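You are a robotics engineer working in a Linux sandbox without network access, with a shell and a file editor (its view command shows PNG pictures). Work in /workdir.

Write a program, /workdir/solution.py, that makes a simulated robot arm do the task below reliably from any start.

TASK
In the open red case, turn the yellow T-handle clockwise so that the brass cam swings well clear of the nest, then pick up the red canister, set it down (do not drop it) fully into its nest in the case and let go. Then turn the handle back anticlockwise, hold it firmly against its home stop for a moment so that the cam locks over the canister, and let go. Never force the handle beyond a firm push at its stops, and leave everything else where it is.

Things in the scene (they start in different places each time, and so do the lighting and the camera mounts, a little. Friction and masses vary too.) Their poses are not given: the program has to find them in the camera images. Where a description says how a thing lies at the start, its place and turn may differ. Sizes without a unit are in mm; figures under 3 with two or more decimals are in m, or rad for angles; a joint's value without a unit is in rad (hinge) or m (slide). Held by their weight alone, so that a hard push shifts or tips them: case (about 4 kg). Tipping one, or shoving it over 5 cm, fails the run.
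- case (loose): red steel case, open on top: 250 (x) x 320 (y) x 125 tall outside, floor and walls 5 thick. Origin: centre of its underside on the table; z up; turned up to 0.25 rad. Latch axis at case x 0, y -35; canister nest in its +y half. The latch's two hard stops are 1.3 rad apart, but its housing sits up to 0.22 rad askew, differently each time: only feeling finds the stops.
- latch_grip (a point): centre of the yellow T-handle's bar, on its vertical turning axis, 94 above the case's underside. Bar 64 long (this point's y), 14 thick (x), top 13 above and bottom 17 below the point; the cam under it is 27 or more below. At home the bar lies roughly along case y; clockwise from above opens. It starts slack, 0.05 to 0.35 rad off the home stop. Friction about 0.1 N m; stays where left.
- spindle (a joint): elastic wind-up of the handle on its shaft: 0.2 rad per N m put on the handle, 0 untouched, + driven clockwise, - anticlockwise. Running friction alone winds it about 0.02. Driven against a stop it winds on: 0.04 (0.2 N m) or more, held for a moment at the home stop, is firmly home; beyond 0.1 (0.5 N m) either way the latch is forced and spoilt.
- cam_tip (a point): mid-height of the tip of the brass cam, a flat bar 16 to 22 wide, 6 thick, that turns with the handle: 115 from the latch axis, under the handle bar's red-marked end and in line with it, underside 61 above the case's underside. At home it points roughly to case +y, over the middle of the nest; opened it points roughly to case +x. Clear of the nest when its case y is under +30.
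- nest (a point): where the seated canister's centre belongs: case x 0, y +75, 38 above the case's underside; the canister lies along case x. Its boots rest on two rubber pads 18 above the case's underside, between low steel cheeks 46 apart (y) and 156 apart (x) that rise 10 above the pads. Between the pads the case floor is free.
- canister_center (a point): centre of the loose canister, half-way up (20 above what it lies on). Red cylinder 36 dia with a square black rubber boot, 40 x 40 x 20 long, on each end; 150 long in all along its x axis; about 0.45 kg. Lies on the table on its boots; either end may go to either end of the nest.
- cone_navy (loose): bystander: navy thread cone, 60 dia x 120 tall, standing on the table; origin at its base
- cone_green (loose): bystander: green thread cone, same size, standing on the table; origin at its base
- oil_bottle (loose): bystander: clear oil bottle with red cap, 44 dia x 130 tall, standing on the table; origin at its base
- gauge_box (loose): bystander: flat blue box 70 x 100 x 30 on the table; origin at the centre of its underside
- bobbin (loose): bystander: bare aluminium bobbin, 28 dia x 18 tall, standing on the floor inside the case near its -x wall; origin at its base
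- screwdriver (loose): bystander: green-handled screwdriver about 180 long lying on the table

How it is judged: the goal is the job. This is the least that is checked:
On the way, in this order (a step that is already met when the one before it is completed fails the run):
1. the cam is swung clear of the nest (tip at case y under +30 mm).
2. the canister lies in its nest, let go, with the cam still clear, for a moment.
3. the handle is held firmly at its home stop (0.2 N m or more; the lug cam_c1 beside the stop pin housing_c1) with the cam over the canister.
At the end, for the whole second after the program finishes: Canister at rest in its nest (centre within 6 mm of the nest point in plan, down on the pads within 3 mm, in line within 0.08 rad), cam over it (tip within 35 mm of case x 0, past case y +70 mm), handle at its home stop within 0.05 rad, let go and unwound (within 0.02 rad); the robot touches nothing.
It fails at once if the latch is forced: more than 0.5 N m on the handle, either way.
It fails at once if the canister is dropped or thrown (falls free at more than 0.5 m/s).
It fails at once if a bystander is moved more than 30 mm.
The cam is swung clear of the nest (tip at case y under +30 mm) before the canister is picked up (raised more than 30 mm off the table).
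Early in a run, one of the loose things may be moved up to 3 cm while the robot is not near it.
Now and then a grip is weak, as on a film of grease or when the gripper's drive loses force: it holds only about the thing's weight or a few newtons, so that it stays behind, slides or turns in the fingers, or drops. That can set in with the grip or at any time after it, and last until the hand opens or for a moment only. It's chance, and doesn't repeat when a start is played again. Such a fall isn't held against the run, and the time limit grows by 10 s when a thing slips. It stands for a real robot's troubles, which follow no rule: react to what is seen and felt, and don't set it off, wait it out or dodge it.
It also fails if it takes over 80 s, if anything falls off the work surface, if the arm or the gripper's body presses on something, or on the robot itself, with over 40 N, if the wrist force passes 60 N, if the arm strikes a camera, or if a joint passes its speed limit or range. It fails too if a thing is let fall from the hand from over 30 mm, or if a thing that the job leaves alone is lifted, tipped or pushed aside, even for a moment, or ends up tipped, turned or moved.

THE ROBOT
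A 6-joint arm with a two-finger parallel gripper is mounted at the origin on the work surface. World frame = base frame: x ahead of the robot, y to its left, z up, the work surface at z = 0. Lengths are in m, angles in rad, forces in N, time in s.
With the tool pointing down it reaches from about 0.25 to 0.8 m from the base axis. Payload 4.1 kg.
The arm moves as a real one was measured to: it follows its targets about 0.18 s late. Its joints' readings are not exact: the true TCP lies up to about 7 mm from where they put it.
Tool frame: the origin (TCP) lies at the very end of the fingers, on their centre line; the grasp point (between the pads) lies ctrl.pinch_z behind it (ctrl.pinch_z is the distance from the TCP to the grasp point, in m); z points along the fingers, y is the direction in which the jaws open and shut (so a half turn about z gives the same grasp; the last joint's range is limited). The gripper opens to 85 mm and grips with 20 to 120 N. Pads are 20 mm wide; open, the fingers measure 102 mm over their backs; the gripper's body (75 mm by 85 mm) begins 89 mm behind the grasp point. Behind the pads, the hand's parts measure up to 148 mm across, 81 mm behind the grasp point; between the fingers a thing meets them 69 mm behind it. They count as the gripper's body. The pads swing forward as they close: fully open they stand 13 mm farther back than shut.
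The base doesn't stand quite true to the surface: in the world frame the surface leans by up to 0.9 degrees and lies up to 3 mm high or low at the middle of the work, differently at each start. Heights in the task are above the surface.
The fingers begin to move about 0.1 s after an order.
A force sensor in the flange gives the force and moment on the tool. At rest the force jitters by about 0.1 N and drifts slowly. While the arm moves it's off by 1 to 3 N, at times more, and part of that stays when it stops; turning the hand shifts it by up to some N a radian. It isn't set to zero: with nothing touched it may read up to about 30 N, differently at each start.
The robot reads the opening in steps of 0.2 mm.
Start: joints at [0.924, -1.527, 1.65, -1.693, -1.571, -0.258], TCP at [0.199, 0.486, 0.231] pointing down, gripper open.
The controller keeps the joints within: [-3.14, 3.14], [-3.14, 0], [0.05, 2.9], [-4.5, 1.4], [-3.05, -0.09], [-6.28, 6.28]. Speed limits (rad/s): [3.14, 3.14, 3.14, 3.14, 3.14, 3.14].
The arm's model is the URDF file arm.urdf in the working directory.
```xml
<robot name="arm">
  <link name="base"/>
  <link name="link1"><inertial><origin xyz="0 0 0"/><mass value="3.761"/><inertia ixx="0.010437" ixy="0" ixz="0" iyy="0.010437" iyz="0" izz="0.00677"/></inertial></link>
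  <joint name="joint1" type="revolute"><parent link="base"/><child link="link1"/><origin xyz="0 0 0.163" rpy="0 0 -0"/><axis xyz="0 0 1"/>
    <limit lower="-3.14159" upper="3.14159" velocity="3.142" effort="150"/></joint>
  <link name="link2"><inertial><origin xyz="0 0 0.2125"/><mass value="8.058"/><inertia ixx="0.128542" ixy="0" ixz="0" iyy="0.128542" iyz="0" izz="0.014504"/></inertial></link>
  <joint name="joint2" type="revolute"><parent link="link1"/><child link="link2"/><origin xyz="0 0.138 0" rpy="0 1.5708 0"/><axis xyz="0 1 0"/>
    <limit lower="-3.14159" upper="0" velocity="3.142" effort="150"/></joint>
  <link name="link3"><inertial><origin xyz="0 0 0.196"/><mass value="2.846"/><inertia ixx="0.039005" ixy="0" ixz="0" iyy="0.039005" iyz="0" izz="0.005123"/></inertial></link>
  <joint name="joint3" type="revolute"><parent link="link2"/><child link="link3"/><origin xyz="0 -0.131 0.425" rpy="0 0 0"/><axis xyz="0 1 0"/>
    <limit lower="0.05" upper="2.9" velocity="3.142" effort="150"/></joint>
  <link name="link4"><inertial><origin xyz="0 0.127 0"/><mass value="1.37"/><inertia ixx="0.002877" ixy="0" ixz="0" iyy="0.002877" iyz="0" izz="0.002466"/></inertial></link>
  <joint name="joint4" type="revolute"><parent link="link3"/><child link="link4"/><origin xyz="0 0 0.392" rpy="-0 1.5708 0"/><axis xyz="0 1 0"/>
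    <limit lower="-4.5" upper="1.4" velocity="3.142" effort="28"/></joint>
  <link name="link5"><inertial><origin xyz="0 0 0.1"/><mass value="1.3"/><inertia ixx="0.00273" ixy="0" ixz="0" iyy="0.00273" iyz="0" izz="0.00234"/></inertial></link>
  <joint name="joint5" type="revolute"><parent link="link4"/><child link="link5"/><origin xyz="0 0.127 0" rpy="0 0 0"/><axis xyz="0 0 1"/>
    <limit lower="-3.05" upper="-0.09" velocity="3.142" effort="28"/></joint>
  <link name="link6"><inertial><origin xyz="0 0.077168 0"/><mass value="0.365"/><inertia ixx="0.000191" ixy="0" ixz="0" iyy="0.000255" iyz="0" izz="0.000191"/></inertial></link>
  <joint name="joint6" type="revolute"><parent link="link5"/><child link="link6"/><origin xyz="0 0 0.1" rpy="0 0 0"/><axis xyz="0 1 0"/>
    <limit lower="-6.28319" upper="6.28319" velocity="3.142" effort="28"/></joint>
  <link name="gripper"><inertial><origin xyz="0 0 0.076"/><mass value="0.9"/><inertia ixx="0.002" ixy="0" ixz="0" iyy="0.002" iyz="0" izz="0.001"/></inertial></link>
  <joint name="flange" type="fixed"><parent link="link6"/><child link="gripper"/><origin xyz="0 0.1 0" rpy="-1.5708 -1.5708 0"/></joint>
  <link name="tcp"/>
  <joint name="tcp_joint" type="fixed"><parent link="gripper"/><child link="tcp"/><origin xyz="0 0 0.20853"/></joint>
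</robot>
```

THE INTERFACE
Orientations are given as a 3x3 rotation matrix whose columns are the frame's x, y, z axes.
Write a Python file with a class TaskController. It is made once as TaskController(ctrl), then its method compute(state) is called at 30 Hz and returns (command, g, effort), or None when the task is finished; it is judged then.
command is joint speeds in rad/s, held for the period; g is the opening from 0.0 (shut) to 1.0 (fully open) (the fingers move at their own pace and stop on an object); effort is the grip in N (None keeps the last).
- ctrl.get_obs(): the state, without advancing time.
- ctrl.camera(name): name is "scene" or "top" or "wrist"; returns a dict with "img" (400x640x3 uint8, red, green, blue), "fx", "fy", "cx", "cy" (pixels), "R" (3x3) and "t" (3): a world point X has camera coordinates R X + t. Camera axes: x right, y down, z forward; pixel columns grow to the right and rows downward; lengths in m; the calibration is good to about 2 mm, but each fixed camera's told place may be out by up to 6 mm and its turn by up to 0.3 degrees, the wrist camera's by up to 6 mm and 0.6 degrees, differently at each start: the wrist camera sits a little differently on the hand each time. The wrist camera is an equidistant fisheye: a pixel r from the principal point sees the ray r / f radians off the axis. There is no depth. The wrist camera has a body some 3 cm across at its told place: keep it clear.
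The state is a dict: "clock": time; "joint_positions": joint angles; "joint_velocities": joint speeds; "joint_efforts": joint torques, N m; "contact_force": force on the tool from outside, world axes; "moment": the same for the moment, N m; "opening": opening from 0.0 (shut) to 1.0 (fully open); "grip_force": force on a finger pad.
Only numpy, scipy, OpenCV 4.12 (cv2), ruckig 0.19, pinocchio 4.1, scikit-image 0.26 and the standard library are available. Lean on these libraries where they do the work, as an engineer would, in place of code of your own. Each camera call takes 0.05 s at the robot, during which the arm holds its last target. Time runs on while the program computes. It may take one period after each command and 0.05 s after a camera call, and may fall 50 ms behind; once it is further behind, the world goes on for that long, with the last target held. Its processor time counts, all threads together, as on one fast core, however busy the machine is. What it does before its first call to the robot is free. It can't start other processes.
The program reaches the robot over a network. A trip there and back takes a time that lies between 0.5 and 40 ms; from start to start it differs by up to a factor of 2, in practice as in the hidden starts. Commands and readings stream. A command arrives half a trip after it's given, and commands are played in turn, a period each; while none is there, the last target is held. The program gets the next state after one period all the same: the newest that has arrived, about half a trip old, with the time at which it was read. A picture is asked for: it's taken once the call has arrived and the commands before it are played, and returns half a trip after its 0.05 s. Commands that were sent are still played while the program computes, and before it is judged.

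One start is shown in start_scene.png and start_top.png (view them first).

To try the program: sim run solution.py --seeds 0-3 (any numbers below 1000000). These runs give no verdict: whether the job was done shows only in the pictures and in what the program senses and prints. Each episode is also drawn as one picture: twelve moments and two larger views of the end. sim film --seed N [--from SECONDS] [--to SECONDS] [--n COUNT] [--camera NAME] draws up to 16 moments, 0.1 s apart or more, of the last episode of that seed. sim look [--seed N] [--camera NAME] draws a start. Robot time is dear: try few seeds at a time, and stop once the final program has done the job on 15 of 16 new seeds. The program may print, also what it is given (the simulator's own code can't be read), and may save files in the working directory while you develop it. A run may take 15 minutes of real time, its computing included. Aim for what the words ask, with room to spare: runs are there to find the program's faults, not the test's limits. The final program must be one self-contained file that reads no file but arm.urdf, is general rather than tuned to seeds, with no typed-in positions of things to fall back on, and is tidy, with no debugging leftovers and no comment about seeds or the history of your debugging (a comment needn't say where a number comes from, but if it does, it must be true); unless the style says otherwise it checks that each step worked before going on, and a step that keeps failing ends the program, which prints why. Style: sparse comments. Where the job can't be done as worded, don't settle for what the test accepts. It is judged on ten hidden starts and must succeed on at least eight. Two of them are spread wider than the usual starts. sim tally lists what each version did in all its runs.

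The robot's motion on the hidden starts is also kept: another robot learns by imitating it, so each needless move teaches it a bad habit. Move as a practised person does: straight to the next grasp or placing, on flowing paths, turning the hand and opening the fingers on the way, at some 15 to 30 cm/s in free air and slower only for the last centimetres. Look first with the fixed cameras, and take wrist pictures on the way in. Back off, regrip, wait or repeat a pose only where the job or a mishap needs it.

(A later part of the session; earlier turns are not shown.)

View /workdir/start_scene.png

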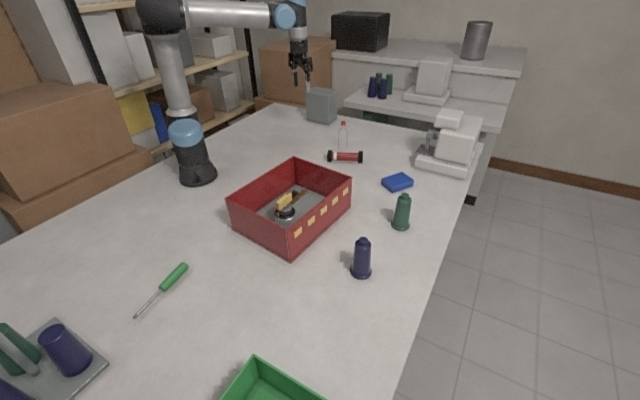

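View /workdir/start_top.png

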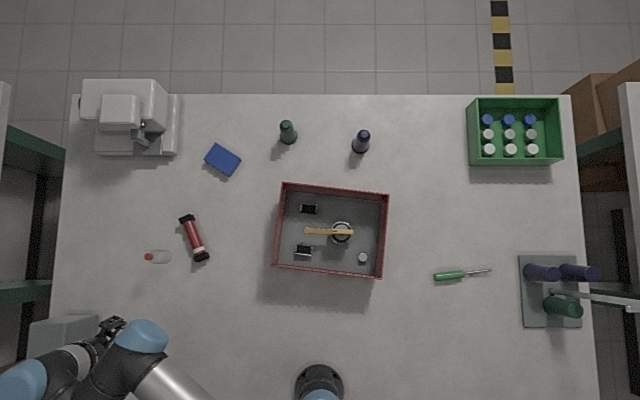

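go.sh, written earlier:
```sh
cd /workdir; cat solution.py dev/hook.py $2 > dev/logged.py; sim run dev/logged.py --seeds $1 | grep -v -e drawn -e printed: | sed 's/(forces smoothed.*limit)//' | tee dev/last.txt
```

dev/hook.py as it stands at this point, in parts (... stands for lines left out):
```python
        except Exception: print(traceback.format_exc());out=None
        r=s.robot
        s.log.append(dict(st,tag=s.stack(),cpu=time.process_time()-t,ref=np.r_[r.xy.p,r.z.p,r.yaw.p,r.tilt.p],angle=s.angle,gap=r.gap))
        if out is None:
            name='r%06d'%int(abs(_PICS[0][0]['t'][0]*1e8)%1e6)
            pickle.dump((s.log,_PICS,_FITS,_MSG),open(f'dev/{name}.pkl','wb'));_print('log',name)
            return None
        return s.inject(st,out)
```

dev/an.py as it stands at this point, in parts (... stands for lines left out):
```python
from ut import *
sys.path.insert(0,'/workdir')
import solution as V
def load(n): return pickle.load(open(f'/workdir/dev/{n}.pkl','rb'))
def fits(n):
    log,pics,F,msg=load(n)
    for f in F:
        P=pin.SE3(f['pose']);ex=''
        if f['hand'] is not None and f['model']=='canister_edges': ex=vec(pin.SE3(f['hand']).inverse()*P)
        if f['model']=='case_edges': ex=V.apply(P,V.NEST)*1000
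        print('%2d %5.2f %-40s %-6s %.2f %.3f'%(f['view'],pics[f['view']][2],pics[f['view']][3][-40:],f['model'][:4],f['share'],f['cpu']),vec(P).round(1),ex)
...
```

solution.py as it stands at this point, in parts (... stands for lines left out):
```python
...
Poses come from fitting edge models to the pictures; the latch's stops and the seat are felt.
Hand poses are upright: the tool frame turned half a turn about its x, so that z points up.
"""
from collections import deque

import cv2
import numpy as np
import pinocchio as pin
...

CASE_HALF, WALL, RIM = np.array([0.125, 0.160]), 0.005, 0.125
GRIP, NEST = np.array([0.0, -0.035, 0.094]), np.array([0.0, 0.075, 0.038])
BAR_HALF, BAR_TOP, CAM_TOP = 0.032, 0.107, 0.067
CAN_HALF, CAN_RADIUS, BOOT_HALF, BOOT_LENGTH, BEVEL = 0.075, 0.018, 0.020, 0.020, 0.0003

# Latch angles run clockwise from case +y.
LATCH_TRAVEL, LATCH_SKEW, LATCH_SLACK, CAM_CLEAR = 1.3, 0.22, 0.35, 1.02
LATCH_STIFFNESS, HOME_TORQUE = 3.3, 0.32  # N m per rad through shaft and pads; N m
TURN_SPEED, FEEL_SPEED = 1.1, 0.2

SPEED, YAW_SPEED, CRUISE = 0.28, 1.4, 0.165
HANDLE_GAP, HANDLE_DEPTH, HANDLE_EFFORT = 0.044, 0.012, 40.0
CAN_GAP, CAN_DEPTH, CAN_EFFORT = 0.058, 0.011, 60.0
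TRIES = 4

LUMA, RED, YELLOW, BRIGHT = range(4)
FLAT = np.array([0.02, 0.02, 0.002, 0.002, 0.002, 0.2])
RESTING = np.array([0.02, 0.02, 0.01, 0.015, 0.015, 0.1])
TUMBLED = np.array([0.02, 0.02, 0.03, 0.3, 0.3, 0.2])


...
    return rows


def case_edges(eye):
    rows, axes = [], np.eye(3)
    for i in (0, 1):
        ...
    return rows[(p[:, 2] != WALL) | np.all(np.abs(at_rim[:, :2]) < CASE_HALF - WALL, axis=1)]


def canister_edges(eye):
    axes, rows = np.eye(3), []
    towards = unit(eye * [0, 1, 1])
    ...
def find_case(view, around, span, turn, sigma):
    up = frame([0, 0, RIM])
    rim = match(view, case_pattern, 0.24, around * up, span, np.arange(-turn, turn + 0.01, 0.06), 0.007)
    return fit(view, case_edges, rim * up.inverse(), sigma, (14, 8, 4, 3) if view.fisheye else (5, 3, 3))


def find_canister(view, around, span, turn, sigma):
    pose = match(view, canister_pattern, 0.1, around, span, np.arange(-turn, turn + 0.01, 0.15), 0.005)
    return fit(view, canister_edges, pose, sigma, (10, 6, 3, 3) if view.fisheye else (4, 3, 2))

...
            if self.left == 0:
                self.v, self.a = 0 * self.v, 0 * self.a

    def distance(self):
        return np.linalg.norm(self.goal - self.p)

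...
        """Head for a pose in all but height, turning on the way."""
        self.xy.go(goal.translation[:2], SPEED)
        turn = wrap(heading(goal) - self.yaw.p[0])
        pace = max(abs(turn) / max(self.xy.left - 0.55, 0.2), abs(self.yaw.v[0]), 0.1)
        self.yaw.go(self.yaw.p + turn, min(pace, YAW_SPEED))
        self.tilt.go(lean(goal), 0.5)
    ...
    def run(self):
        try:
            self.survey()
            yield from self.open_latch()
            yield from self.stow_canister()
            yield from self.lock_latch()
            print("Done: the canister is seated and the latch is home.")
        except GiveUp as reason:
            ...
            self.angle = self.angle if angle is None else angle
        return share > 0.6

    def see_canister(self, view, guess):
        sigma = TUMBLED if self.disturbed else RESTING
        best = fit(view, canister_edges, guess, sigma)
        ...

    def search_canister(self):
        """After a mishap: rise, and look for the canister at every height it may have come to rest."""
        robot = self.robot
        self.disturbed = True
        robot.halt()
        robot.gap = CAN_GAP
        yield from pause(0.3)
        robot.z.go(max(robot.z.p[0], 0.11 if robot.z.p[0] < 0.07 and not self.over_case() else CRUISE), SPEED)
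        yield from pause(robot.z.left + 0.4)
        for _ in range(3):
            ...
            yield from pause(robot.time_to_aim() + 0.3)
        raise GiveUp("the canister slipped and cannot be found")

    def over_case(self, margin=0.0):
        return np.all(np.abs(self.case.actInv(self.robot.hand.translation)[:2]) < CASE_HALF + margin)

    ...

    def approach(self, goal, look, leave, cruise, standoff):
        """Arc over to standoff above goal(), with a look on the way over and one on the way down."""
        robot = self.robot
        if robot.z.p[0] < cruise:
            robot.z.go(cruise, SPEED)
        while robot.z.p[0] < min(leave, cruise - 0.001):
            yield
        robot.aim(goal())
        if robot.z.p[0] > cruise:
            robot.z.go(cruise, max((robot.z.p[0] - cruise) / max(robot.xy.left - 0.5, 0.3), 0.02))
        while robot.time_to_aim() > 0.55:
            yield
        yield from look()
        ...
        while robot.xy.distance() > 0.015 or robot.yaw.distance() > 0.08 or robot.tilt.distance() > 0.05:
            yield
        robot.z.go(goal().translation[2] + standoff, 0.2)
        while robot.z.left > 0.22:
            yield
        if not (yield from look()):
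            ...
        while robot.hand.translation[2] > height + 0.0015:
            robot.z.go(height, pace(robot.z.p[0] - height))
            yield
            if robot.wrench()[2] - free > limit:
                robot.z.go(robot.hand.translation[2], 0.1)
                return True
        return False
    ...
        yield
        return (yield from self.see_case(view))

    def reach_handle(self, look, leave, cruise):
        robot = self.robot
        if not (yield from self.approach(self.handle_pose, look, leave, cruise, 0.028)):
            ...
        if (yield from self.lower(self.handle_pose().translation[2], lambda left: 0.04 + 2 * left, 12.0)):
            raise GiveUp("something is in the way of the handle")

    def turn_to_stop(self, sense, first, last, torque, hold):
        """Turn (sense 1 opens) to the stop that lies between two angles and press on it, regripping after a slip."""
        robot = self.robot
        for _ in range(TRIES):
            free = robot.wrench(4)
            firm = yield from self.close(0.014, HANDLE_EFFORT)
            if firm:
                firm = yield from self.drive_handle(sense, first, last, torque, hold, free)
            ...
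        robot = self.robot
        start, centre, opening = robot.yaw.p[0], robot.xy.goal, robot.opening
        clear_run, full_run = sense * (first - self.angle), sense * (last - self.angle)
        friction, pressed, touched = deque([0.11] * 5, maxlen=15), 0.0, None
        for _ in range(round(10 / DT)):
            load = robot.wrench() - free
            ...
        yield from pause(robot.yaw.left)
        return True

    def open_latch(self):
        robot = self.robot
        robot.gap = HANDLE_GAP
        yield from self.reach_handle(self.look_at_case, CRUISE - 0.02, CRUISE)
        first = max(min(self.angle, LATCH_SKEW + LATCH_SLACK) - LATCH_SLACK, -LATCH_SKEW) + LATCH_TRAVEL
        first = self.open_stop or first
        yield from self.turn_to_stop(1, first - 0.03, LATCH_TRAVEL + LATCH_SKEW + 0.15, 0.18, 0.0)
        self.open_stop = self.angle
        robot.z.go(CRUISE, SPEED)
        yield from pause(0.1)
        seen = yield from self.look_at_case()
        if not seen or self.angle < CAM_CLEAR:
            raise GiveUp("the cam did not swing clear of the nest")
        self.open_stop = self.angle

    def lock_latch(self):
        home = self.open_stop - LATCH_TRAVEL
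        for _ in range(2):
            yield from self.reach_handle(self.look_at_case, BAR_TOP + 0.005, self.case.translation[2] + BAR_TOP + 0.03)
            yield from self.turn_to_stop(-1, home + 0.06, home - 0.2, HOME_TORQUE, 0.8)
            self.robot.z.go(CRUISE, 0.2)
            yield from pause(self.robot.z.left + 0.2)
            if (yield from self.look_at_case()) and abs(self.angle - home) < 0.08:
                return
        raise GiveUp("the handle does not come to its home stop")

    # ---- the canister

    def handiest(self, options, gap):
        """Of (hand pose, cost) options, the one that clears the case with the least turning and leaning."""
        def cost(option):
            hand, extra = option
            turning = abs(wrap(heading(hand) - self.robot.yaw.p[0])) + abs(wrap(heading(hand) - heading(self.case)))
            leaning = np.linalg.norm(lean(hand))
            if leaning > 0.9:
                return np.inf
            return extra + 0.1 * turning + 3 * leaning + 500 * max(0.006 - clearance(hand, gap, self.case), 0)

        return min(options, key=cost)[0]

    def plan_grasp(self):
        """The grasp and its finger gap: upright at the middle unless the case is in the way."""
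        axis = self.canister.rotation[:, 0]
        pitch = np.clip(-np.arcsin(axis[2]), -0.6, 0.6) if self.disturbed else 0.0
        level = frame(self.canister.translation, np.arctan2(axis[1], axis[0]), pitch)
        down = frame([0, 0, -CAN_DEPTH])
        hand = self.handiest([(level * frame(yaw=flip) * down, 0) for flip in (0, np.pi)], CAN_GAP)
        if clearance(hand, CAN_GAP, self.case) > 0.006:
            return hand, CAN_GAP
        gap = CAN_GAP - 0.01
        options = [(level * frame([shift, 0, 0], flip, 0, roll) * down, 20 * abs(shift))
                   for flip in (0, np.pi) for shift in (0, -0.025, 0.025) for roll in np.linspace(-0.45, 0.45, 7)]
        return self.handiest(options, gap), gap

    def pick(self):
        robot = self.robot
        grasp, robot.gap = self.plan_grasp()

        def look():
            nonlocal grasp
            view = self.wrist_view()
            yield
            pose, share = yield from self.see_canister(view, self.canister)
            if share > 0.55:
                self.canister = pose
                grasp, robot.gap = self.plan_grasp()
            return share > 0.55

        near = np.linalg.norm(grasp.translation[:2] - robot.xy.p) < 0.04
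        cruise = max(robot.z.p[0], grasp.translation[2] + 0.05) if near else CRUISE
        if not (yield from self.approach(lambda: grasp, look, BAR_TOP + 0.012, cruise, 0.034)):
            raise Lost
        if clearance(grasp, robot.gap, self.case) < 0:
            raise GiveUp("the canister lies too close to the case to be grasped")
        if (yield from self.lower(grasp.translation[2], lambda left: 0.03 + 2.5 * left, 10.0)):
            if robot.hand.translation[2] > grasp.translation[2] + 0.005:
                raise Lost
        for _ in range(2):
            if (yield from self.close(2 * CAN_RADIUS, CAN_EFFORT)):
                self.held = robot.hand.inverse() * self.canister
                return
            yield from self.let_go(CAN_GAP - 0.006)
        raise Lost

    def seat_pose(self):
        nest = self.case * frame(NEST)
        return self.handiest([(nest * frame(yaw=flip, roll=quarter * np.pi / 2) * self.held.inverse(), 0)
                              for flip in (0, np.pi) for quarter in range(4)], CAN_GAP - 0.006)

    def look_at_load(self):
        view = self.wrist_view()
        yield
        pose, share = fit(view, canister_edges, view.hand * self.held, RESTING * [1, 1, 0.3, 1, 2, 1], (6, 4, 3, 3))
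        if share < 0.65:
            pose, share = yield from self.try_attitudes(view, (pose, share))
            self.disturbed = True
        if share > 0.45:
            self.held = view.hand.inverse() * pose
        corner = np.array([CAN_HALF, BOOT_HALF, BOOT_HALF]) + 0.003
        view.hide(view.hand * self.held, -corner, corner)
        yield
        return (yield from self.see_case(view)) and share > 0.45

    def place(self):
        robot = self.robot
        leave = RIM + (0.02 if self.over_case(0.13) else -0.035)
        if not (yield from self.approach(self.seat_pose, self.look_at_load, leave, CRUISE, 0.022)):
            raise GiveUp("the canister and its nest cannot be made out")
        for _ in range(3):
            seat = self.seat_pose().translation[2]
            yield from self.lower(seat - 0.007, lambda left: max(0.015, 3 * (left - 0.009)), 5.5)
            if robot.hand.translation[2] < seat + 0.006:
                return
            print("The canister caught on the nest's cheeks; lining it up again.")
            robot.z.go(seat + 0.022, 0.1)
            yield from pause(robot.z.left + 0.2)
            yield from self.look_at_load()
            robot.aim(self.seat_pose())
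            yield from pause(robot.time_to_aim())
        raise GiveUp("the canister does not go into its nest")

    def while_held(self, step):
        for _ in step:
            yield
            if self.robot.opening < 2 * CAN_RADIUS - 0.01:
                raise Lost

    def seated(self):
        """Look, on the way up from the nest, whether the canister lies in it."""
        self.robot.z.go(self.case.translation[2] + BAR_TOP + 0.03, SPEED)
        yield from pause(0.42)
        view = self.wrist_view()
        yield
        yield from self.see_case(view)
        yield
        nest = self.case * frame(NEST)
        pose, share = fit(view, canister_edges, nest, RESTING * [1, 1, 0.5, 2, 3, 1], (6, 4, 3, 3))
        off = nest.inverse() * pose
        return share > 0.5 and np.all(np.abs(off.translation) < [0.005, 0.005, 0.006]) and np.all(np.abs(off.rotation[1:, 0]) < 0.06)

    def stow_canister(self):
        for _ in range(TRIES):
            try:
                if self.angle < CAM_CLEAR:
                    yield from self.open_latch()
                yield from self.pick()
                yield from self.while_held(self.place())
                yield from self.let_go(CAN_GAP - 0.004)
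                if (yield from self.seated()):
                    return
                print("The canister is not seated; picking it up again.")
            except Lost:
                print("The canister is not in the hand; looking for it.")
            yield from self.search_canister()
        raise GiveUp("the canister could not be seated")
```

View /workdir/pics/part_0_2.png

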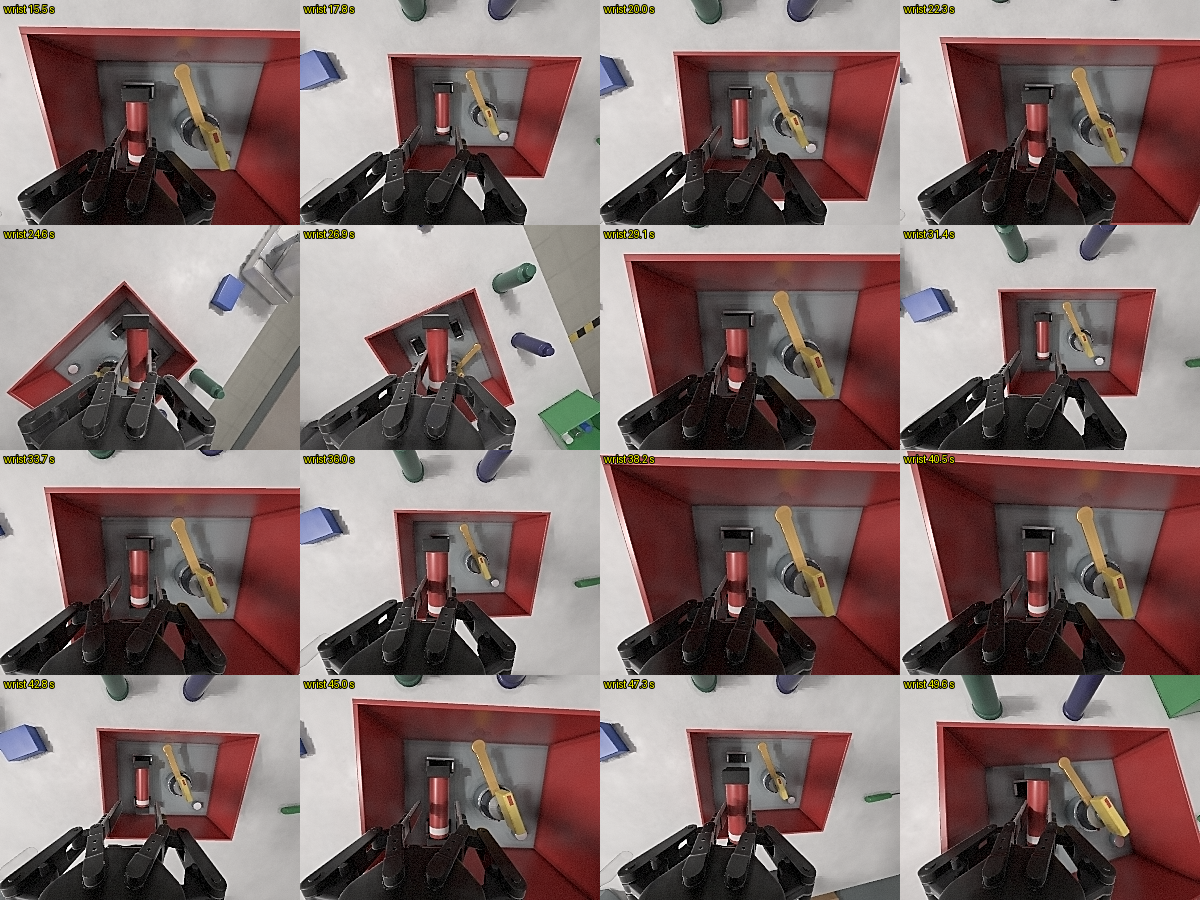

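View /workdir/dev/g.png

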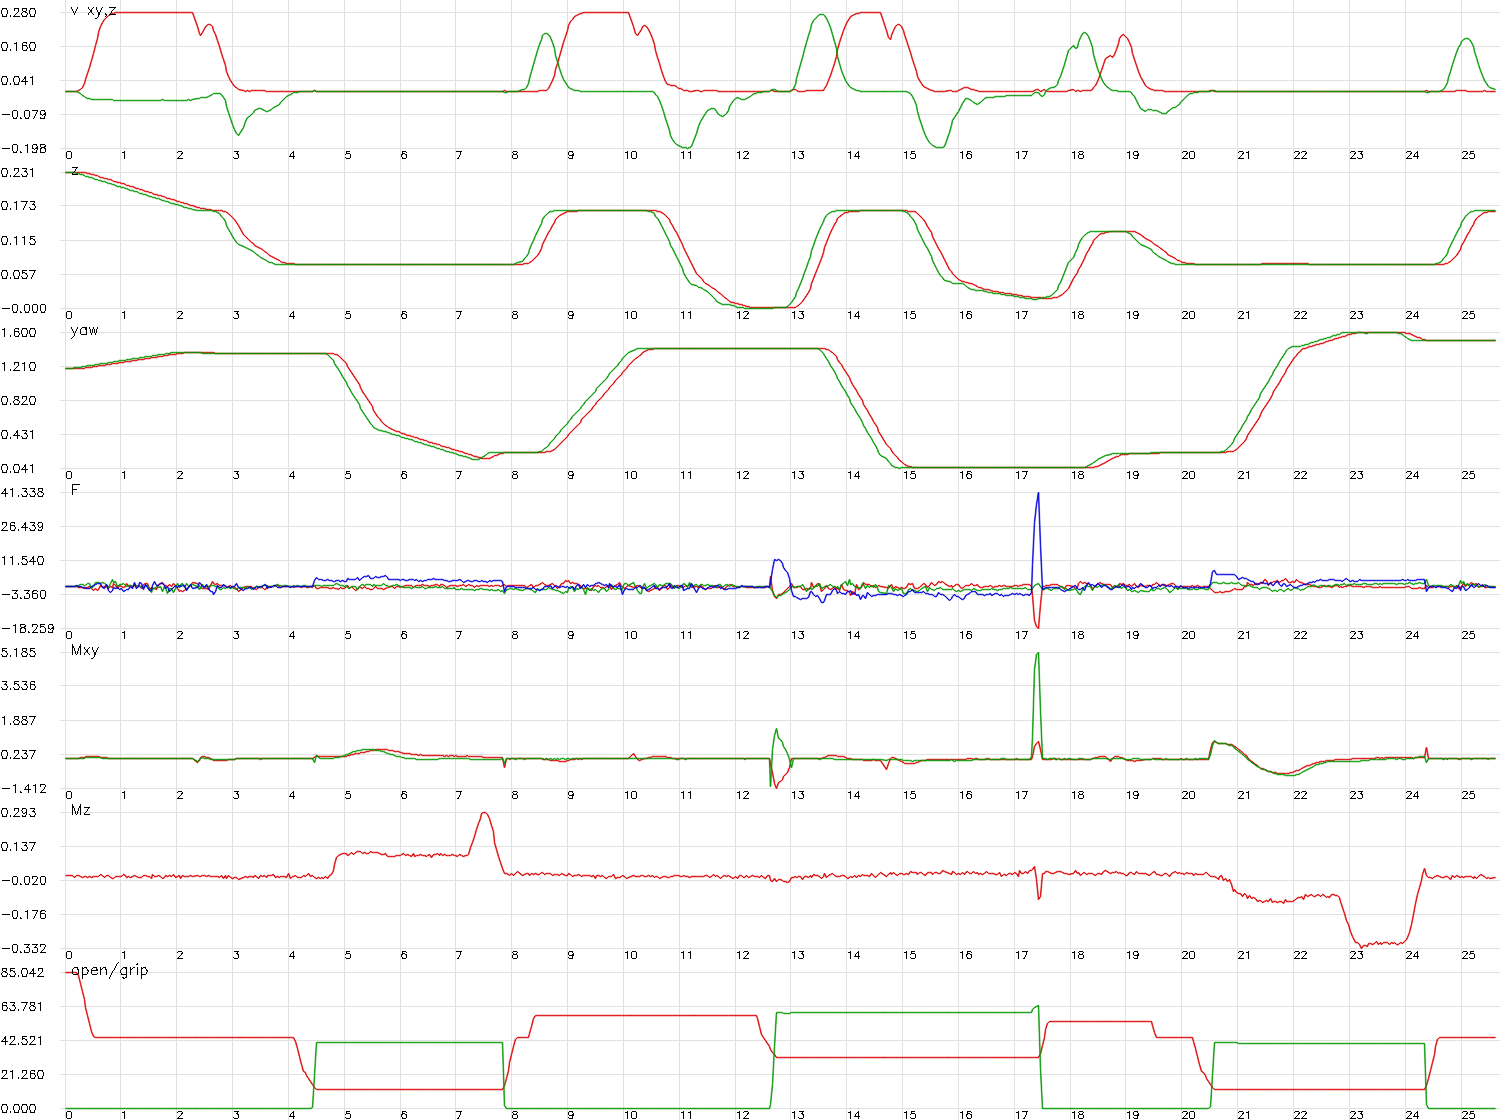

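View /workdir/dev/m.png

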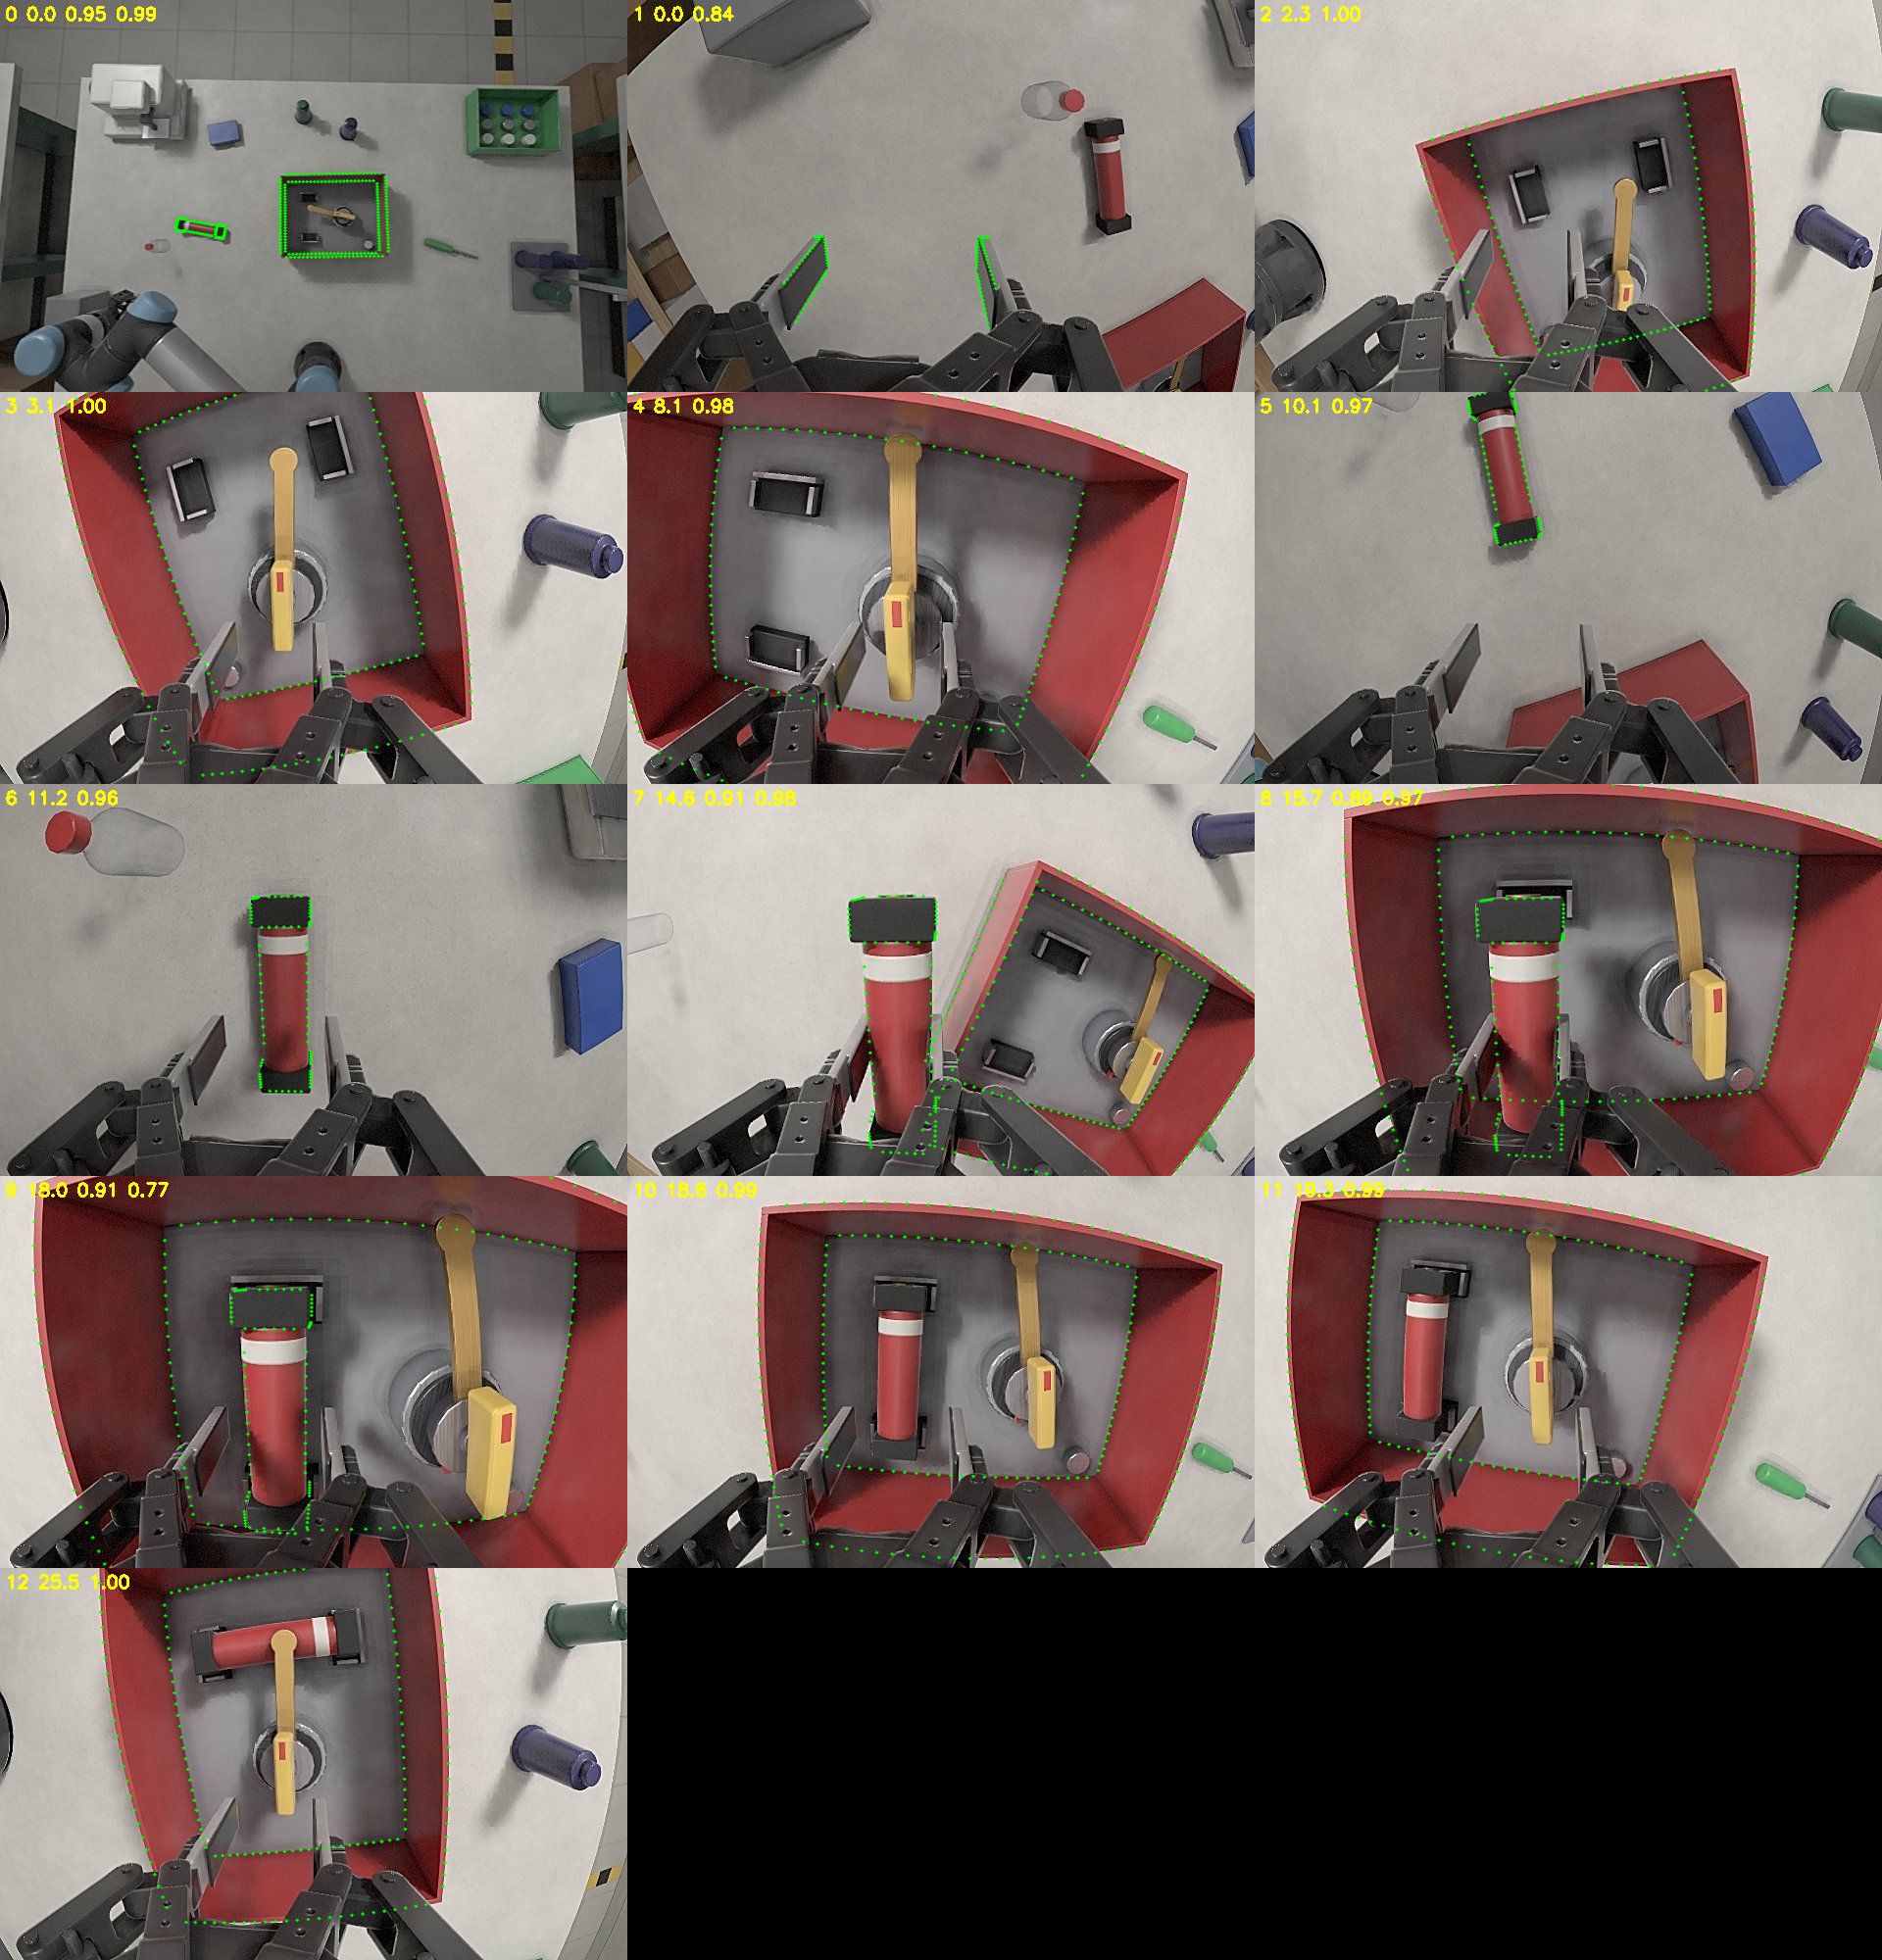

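```bash
cd /workdir; cat > dev/edit1.py <<'E'
s=open('solution.py').read()
def rep(a,b):
    global s
    assert s.count(a)==1,(s.count(a),a)
    s=s.replace(a,b)
def between(a,b,new):
    global s
    i=s.index(a);j=s.index(b,i) if b else len(s)
    s=s[:i]+new+s[j:]
rep("CAN_GAP, CAN_DEPTH, CAN_EFFORT = 0.058, 0.011, 60.0","CAN_GAP, CAN_DEPTH, CAN_EFFORT = 0.058, 0.011, 50.0")
rep("TUMBLED = np.array([0.02, 0.02, 0.03, 0.3, 0.3, 0.2])","TUMBLED = np.array([0.02, 0.02, 0.02, 0.15, 0.2, 0.2])\nHELD = np.array([0.005, 0.002, 0.003, 0.015, 0.02, 0.02])")
rep('''    def distance(self):''','''    def snap(self, position):
        self.p = self.goal = np.array(position, float, ndmin=1)
        self.v, self.a, self.left = 0 * self.v, 0 * self.a, 0.0

    def distance(self):''')
rep("robot.z.go(robot.hand.translation[2], 0.1)","robot.z.snap(robot.hand.translation[2])")
rep("if robot.wrench()[2] - free > limit:","if robot.wrench(1)[2] - free > limit:")
rep('''        yield from self.stow_canister()
            yield from self.lock_latch()''','''        yield from self.stow_canister()
            yield from self.lock_latch()''')
between("    def see_canister(","    def over_case(",'''    def see_canister(self, view, guess, span, turn):
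        best = fit(view, canister_edges, guess, RESTING)
        if best[1] < 0.8:
            yield
            level = frame(guess.translation, np.arctan2(*guess.rotation[1::-1, 0]))
            best = max(best, find_canister(view, level, span, turn, RESTING), key=lambda f: f[1])
        return (yield from self.try_attitudes(view, *best)) if self.disturbed else best

    def try_attitudes(self, view, start, level_share):
        """Prefer a pitched or rolled canister only if it explains the picture clearly better."""
        best = start, level_share
        if level_share < 0.72:
            for pitch, roll in ((0, 0), (0.3, 0), (-0.3, 0), (0.7, 0), (-0.7, 0), (0, 0.4), (0, -0.4)):
                yield
                pose, share = fit(view, canister_edges, start * frame(pitch=pitch, roll=roll), TUMBLED, (16, 10, 6, 4, 3, 3))
                if share > max(level_share + 0.1, best[1]):
                    best = pose, share
        return best

    def search_canister(self):
        """After a mishap: rise, and look for the canister at every height it may have come to rest."""
        robot = self.robot
        self.disturbed = True
        robot.halt()
        robot.gap = CAN_GAP
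        yield from pause(0.2)
        robot.z.go(max(robot.z.p[0], CRUISE if self.over_case(0.1) else 0.1), SPEED)
        yield from pause(max(robot.z.left + 0.2, 0.7))
        for _ in range(3):
            view, found = self.wrist_view(), []
            for height in (0.02, 0.05, 0.09, 0.14):
                below = frame([*robot.xy.p, self.case.translation[2] + height])
                found.append(find_canister(view, below, 0.25, 1.5, RESTING))
                yield
            pose, share = yield from self.try_attitudes(view, *max(found, key=lambda f: f[1]))
            if share < 0.55:
                pose, share = self.scan_table(View(self.ctrl.camera("top"), False))
            if share >= 0.55:
                self.canister = pose
                yield from self.see_case(view)
                return
            robot.z.go(max(robot.z.p[0], CRUISE) + 0.05, SPEED)
            yield from pause(robot.z.left)
            robot.aim(frame([*(robot.xy.p - 0.06 * unit(robot.xy.p)), 0], robot.yaw.p[0]))
            yield from pause(robot.time_to_aim() + 0.3)
        raise GiveUp("the canister slipped and cannot be found")

''')
rep("def over_case(self, margin=0.0):","def over_case(self, margin):")
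rep("while robot.time_to_aim() > 0.55:","while robot.time_to_aim() > 0.45:")
rep("max(self.xy.left - 0.55, 0.2)","max(self.xy.left - 0.4, 0.2)")
rep("while robot.z.left > 0.22:","while robot.z.left > 0.3:")
between("    def reach_handle(","    def turn_to_stop(",'''    def hover_handle(self, look, leave, cruise):
        if not (yield from self.approach(self.handle_pose, look, leave, cruise, 0.028)):
            raise GiveUp("the case cannot be made out from above the handle")

''')
rep('''        robot = self.robot
        for _ in range(TRIES):
            free = robot.wrench(4)''','''        robot = self.robot
        robot.gap = HANDLE_GAP
        if (yield from self.lower(self.handle_pose().translation[2], lambda left: 0.04 + 2 * left, 12.0)):
            raise GiveUp("something is in the way of the handle")
        for _ in range(TRIES):
            free = robot.wrench(4)''')
between("        friction, pressed, touched =","    def open_latch(",'''        running, zero, pressed, touched = [LATCH_FRICTION] * 3, 0.0, 0.0, False
        for _ in range(round(10 / DT)):
            load = robot.wrench() - free
            felt, turned = sense * load[5] - zero, sense * (start - robot.hand_yaw())
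            if not self.holding(BAR_WIDTH, HANDLE_EFFORT) or robot.opening > opening + 0.002:
                robot.yaw.go(robot.hand_yaw(), TURN_SPEED)
                return False
            # Yield sideways, so that the hand turns about the latch's own axis.
            drift = robot.xy.goal + 0.0012 * DT * np.array([-load[4], load[3]]) - centre
            robot.xy.go(centre + np.clip(drift, -0.005, 0.005), 0.02)
            if not touched and felt > np.median(running[-15:]) + (0.04 if turned > clear_run - 0.03 else 0.12):
                # The sensor's zero shifts as the hand turns, while the friction stays the same.
                touched, zero = True, np.median(running[-15:]) - np.median(running[:12])
                felt -= zero
            if touched:
                pressed = pressed + DT if felt > 0.8 * torque else 0.0
                if pressed > hold:
                    break
                robot.yaw.go(robot.hand_yaw() - sense * (torque - felt) / LATCH_STIFFNESS, 2 * FEEL_SPEED)
            elif turned > full_run:
                raise GiveUp("the latch's stop was not felt")
            else:
                if turned > 0.05:
                    running.append(felt)
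                left = max(clear_run - sense * (start - robot.yaw.p[0]) - 0.04, 0.0)
                robot.yaw.go(start - sense * (full_run + 0.1), min(np.sqrt(FEEL_SPEED ** 2 + 6 * left), TURN_SPEED))
            yield
        else:
            return False
        robot.yaw.go(robot.hand_yaw() + sense * (felt - 0.03) / LATCH_STIFFNESS, 2 * FEEL_SPEED)
        yield from pause(robot.yaw.left)
        return True

''')
rep("self.close(0.014, HANDLE_EFFORT)","self.close(BAR_WIDTH, HANDLE_EFFORT)")
rep("BAR_HALF, BAR_TOP, CAM_TOP = 0.032, 0.107, 0.067","BAR_HALF, BAR_WIDTH, BAR_TOP, CAM_TOP = 0.032, 0.014, 0.107, 0.067")
rep("LATCH_STIFFNESS, HOME_TORQUE = 3.3, 0.32  # N m per rad through shaft and pads; N m","LATCH_FRICTION, HOME_TORQUE = 0.1, 0.31\nLATCH_STIFFNESS = 3.3  # N m per rad, through shaft and pads")
between("    def open_latch(",None,'''    def open_latch(self):
        robot = self.robot
        robot.gap = HANDLE_GAP
        yield from self.hover_handle(self.look_at_case, CRUISE - 0.02, CRUISE)
        first = self.open_stop or max(self.angle - LATCH_SLACK, -LATCH_SKEW) + LATCH_TRAVEL
        yield from self.turn_to_stop(1, first - 0.02, LATCH_TRAVEL + LATCH_SKEW + 0.2, 0.18, 0.0)
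        robot.z.go(CRUISE, SPEED)
        yield from pause(0.1)
        if not (yield from self.look_at_case()) or self.angle < CAM_CLEAR:
            raise GiveUp("the cam did not swing clear of the nest")
        self.open_stop = self.angle

    def lock_latch(self):
        home = self.open_stop - LATCH_TRAVEL
        for attempt in range(2):
            if attempt:
                yield from self.hover_handle(self.look_at_case, CRUISE, CRUISE)
            yield from self.turn_to_stop(-1, home + 0.02, home - 0.2, HOME_TORQUE, 0.8)
            self.robot.z.go(CRUISE, 0.2)
            yield from pause(self.robot.z.left)
            if (yield from self.look_at_case()) and abs(self.angle - home) < 0.06:
                return
        raise GiveUp("the handle does not come to its home stop")

    # ---- the canister

    def plan_grasp(self):
        """The grasp and its finger gap: upright at the middle unless the case is in the way."""
        def turning(axis):
            yaw = np.arctan2(axis[1], axis[0])
            return abs(wrap(yaw - self.robot.yaw.p[0])) + abs(wrap(yaw - heading(self.case)))

        def grasp(shift, roll):
            return level * frame([shift, 0, 0], roll=roll) * frame([0, 0, -CAN_DEPTH])

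        def awkwardness(option):
            return 20 * abs(option[0]) + 3 * abs(option[1]) + 500 * max(0.004 - clearance(grasp(*option), gap, self.case), 0)

        axis = min(self.canister.rotation[:, 0], -self.canister.rotation[:, 0], key=turning)
        pitch = np.clip(-np.arcsin(axis[2]), -0.6, 0.6) if abs(axis[2]) > 0.06 else 0.0
        level = frame(self.canister.translation, np.arctan2(axis[1], axis[0]), pitch)
        if clearance(grasp(0, 0), CAN_GAP, self.case) > 0.004:
            return grasp(0, 0), CAN_GAP
        gap = CAN_GAP - 0.01
        return grasp(*min(product((0, -0.025, 0.025), np.linspace(-0.5, 0.5, 11)), key=awkwardness)), gap

    def pick(self):
        robot = self.robot
        grasp, robot.gap = self.plan_grasp()

        def look():
            nonlocal grasp
            view = self.wrist_view()
            yield
            pose, share = yield from self.see_canister(view, self.canister, 0.055, 0.45)
            if share > 0.55:
                self.canister = pose
                grasp, robot.gap = self.plan_grasp()
            return share > 0.55

        near = np.linalg.norm(grasp.translation[:2] - robot.xy.p) < 0.04
        cruise = max(robot.z.p[0], grasp.translation[2] + 0.05) if near else CRUISE
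        if not (yield from self.approach(lambda: grasp, look, BAR_TOP + 0.012, cruise, 0.034)):
            raise Lost("the canister is not where it was")
        if clearance(grasp, robot.gap, self.case) < -0.002:
            raise GiveUp("the canister lies too close to the case to be grasped")
        if (yield from self.lower(grasp.translation[2], lambda left: 0.025 + 2.5 * left, 10.0)):
            if robot.hand.translation[2] > grasp.translation[2] + 0.005:
                raise Lost("the fingers met something")
        for _ in range(2):
            if (yield from self.close(2 * CAN_RADIUS, CAN_EFFORT)):
                self.held = robot.hand.inverse() * self.canister
                return
            yield from self.let_go(CAN_GAP - 0.008)
        raise Lost("the grip on the canister does not hold")

    def seat_pose(self):
        """The hand does not roll: a rolled canister goes down on its lowest edge, to settle from there."""
        held = self.held if self.held.rotation[0, 0] > 0 else self.held * frame(yaw=np.pi)
        roll = pin.rpy.matrixToRpy(held.rotation)[0]
        tip = abs(wrap(roll, np.pi / 2))
        outward = BOOT_HALF * (1 - np.cos(tip) + np.sin(tip)) - max(0.01 * np.tan(tip) - 0.002, 0)
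        offset = [0, -np.sign(wrap(roll, np.pi / 2)) * outward, BOOT_HALF * (np.cos(tip) + np.sin(tip) - 1)]
        return self.case * frame(NEST + offset, roll=roll) * held.inverse()

    def look_at_load(self):
        view = self.wrist_view()
        yield
        pose, share = yield from self.try_attitudes(view, *fit(view, canister_edges, view.hand * self.held, HELD))
        if share > 0.45:
            self.held = view.hand.inverse() * pose
        corner = np.array([CAN_HALF, BOOT_HALF, BOOT_HALF]) + 0.003
        view.hide(view.hand * self.held, -corner, corner)
        yield
        return (yield from self.see_case(view)) and share > 0.45

    def place(self):
        robot = self.robot
        leave = RIM + (0.02 if self.over_case(0.13) else -0.035)
        if not (yield from self.approach(self.seat_pose, self.look_at_load, leave, CRUISE, 0.02)):
            raise GiveUp("the canister and its nest cannot be made out")
        for _ in range(3):
            seat = self.seat_pose().translation[2]
            yield from self.lower(seat - 0.009, lambda left: np.interp(left, [0.008, 0.013, 0.02, 0.04], [0.008, 0.017, 0.018, 0.09]), 5.5)
            if robot.hand.translation[2] < seat + 0.004:
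                return
            print("The canister caught on the nest's cheeks; lining it up again.")
            robot.z.go(seat + 0.02, 0.1)
            yield from pause(robot.z.left + 0.2)
            yield from self.look_at_load()
            robot.aim(self.seat_pose())
            yield from pause(robot.time_to_aim())
        raise GiveUp("the canister does not go into its nest")

    def while_held(self, step):
        for _ in step:
            yield
            if self.robot.opening < 2 * CAN_RADIUS - 0.01:
                raise Lost("the canister slipped from the fingers")

    def return_to_handle(self):
        """Hop from the nest to above the handle, checking on the way that the canister is seated."""
        seated = []

        def look():
            view = self.wrist_view()
            yield
            seen = yield from self.see_case(view)
            nest = self.case * frame(NEST)
            pose, share = fit(view, canister_edges, nest, FLAT, (6, 4, 3, 3))
            off = nest.inverse() * pose
            seated.append(share > 0.5 and np.abs(off.translation).max() < 0.0045 and abs(heading(off)) < 0.06)
            return seen

        yield from self.hover_handle(look, BAR_TOP + 0.005, self.case.translation[2] + BAR_TOP + 0.03)
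        if not any(seated):
            raise Lost("the canister is not seated")

    def stow_canister(self):
        for _ in range(TRIES):
            try:
                if self.angle < CAM_CLEAR:
                    yield from self.open_latch()
                yield from self.pick()
                yield from self.while_held(self.place())
                yield from self.let_go(CAN_GAP - 0.004)
                yield from self.return_to_handle()
                return
            except Lost as mishap:
                print(f"Trying again: {mishap}.")
            yield from self.search_canister()
        raise GiveUp("the canister could not be seated")
''')
rep("from collections import deque\n","from collections import deque\nfrom itertools import product\n")
open('solution.py','w').write(s)
h=open('dev/hook.py').read()
i=h.index("        if out is None:")
h=h[:i]+'''        name='r%06d'%int(abs(_PICS[0][0]['t'][0]*1e8)%1e6)
        if len(s.log)==1: _print('log',name);s.fh=open(f'dev/{name}.pkl','wb');s.n=[0]*4
        L=(s.log,_PICS,_FITS,_MSG)
        pickle.dump([l[n:] for l,n in zip(L,s.n)],s.fh);s.fh.flush();s.n=[len(l) for l in L]
        return out and s.inject(st,out)
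'''
open('dev/hook.py','w').write(h)
a=open('dev/an.py').read()
a=a.replace("def load(n): return pickle.load(open(f'/workdir/dev/{n}.pkl','rb'))",'''def load(n):
    f=open(f'/workdir/dev/{n}.pkl','rb');L=[[],[],[],[]]
    while True:
        try: P=pickle.load(f)
        except Exception: return L
        for l,p in zip(L,P): l+=p''')
open('dev/an.py','w').write(a)
E
python dev/edit1.py
cat > dev/sm.py <<'E'
from an import *
import re
names=sys.argv[1:] or re.findall(r'log (r\d+)',open('dev/last.txt').read())
fin=[]
for n in names:
    log,pics,F,msg=load(n);A=lambda k:np.array([l[k] for l in log]);t=A('clock');tag=A('tag');Mz=A('moment')[:,2];Fz=A('contact_force')[:,2]
    o=[n,'T %.1f cpu %.3f'%(t[-1],A('cpu')[1:].max())]
    for ph in('open_latch','lock_latch'):
        i=np.where([x.startswith(ph) and 'drive' in x for x in tag])[0]
        if len(i):
            z=Mz[min(i[-1]+9,len(t)-1):i[-1]+14].mean();m=np.abs(Mz[i[-45:]]-z);o.append('%s peak %.2f t>.25 %.1f dur %.1f'%(ph[:4],np.abs(Mz[i[-1]-45:i[-1]+4]-z).max(),(m>.25).sum()/30,t[i[-1]]-t[i[0]]))
    i=np.where([x.endswith('place/lower') for x in tag])[0]
    if len(i):
        k=i[-1]+1;ff=[f for f in F if pics[f['view']][2]<t[k] and 'place' in pics[f['view']][3]]
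        c=[f for f in ff if f['model']=='case_edges'][-1];h=[f for f in ff if f['model']!='case_edges'][-1]
        held=pin.SE3(h['hand']).inverse()*pin.SE3(h['pose']);P=pin.SE3(c['pose']).inverse()*fk(log[k]['joint_positions'])*V.FLIP*held
        o.append('touch %s F %.0f held %s %.2f'%((P.translation-V.NEST)*1000,(Fz[k:k+8]-Fz[k-15]).max(),vec(held)[:3].round(1),h['share']))
    print(*o)
    for f in F:
        if 'return_to' in pics[f['view']][3] and f['model']=='canister_edges':
            c=[g for g in F if g['view']==f['view'] and g['model']=='case_edges'][-1]
            print('      seat %.2f'%f['share'],vec((pin.SE3(c['pose'])*V.frame(V.NEST)).inverse()*pin.SE3(f['pose'])).round(1),end='')
    an=A('angle');i=np.where(['stow' in x for x in tag])[0]
    print('  ang %.2f open %.2f end %.2f'%(an[5],an[i[0]] if len(i) else 0,an[-1]))
    im=pics[-1][0]['img'][:300,120:520,::-1].copy();cv2.putText(im,n,(5,290),0,.6,(0,255,255),2);fin.append(im)
tile(fin,4,'dev/end.png')
E
bash dev/go.sh 0-7; python dev/sm.py
```

```text
seed 0: ran (26.5 s)
  peaks : {'wrist_N': 14.73, 'joint_speed': 0.35}
    log r319021
    25.2 Done: the canister is seated and the latch is home.
seed 1: ran (25.44 s)
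  peaks : {'wrist_N': 12.71, 'joint_speed': 0.35}
    log r524804
    24.1 Done: the canister is seated and the latch is home.
seed 2: ran (25.69 s)
  peaks : {'wrist_N': 13.26, 'joint_speed': 0.4}
    log r105622
    24.4 Done: the canister is seated and the latch is home.
seed 3: ran (26.22 s)
  peaks : {'wrist_N': 17.28, 'joint_speed': 0.35}
    log r312063
    24.9 Done: the canister is seated and the latch is home.
seed 4: ran (26.01 s)
  peaks : {'wrist_N': 18.86, 'joint_speed': 0.47}
    log r299943
    24.7 Done: the canister is seated and the latch is home.
seed 5: ran (25.49 s)
  peaks : {'wrist_N': 13.2, 'joint_speed': 0.36}
    log r056087
    24.2 Done: the canister is seated and the latch is home.
seed 6: ran (26.21 s, 0.05 s of it while the program computed)
  peaks : {'wrist_N': 14.95, 'joint_speed': 0.41}
    log r018570
    24.9 Done: the canister is seated and the latch is home.
seed 7: ran (26.07 s)
  peaks : {'wrist_N': 14.49, 'joint_speed': 0.35}
    log r768986
    24.8 Done: the canister is seated and the latch is home.
8 run
r319021 T 25.2 cpu 0.026 open peak 0.30 t>.25 0.2 dur 2.6 lock peak 0.32 t>.25 1.1 dur 3.4 touch [-0.03 -0.51 -1.06] F 19 held [ 0.   0.8 10.6] 0.96
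      seat 0.69 [ 3.4 -0.7  1.5  0.   0.2  6.4]      seat 0.81 [ 2.7 -0.6  0.9  0.  -0.4  0.7]  ang 0.31 open 1.37 end 0.06
r524804 T 24.1 cpu 0.025 open peak 0.29 t>.25 0.2 dur 2.9 lock peak 0.32 t>.25 1.0 dur 3.3 touch [-0.11 -0.11 -1.98] F 16 held [0.7 0.8 9.1] 0.89
      seat 0.63 [-0.7 -0.2 -2.4 -0.  -0.1  9.9]      seat 0.72 [-0.6  0.3 -0.8  0.1  0.1  2.3]  ang 0.40 open 1.50 end 0.20
r105622 T 24.4 cpu 0.037 open peak 0.30 t>.25 0.2 dur 2.6 lock peak 0.31 t>.25 1.1 dur 3.4 touch [-0.36  0.2  -1.02] F 17 held [ 0.2  0.6 10.1] 0.80
      seat 0.70 [ 3.6 -0.9  3.1 -0.2  0.1  6.2]      seat 0.77 [-0.9 -0.5 -0.5 -0.1  0.   2.5]  ang -0.08 open 1.14 end -0.18
r312063 T 24.9 cpu 0.025 open peak 0.30 t>.25 0.2 dur 3.1 lock peak 0.32 t>.25 1.0 dur 3.3 touch [-0.22  0.31 -0.92] F 20 held [ 0.1  0.7 10.4] 0.87
      seat 0.68 [ 3.4 -0.5  3.5 -0.1  0.1  0.7]      seat 0.70 [-0.6  0.9 -1.2 -0.   0.1 -3.2]  ang 0.24 open 1.38 end 0.09
r299943 T 24.7 cpu 0.021 open peak 0.30 t>.25 0.2 dur 2.8 lock peak 0.31 t>.25 1.0 dur 3.5 touch [-0.35 -0.05  1.02] F 18 held [ 7.1  0.2 20.3] 0.78
      seat 0.68 [-2.   0.4 -1.7  0.1  0.1  9.7]      seat 0.84 [-1.6  0.7 -1.7 -0.1  0.   4.8]  ang 0.06 open 1.19 end -0.13
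r056087 T 24.2 cpu 0.024 open peak 0.28 t>.25 0.2 dur 2.3 lock peak 0.36 t>.25 1.1 dur 3.5 touch [-0.16 -0.6  -0.52] F 15 held [ 1.   0.4 12.2] 0.89
      seat 0.68 [ 3.2 -1.2  3.5 -0.2  0.1  3.4]      seat 0.82 [-1.   0.2 -2.8 -0.1 -0.3  6.5]  ang 0.03 open 1.10 end -0.21
r018570 T 24.9 cpu 0.020 open peak 0.26 t>.25 0.1 dur 2.7 lock peak 0.31 t>.25 1.1 dur 3.5 touch [-0.22  0.51 -0.13] F 19 held [ 0.3  0.6 10.7] 0.83
      seat 0.72 [ 3.1 -0.6  4.6 -0.2  0.1 -3.4]      seat 0.77 [ 2.3 -0.7  2.7 -0.1 -0.4 -3.3]  ang 0.18 open 1.28 end -0.03
r768986 T 24.8 cpu 0.018 open peak 0.31 t>.25 0.2 dur 2.9 lock peak 0.33 t>.25 1.1 dur 3.5 touch [-0.22 -0.07 -1.11] F 18 held [ 0.6  0.4 10. ] 0.93
      seat 0.70 [ 3.3 -1.9  4.9 -0.2 -0.  -0.6]      seat 0.88 [-1.3  0.2 -2.2 -0.   0.1  1.7]  ang 0.18 open 1.31 end 0.00
```

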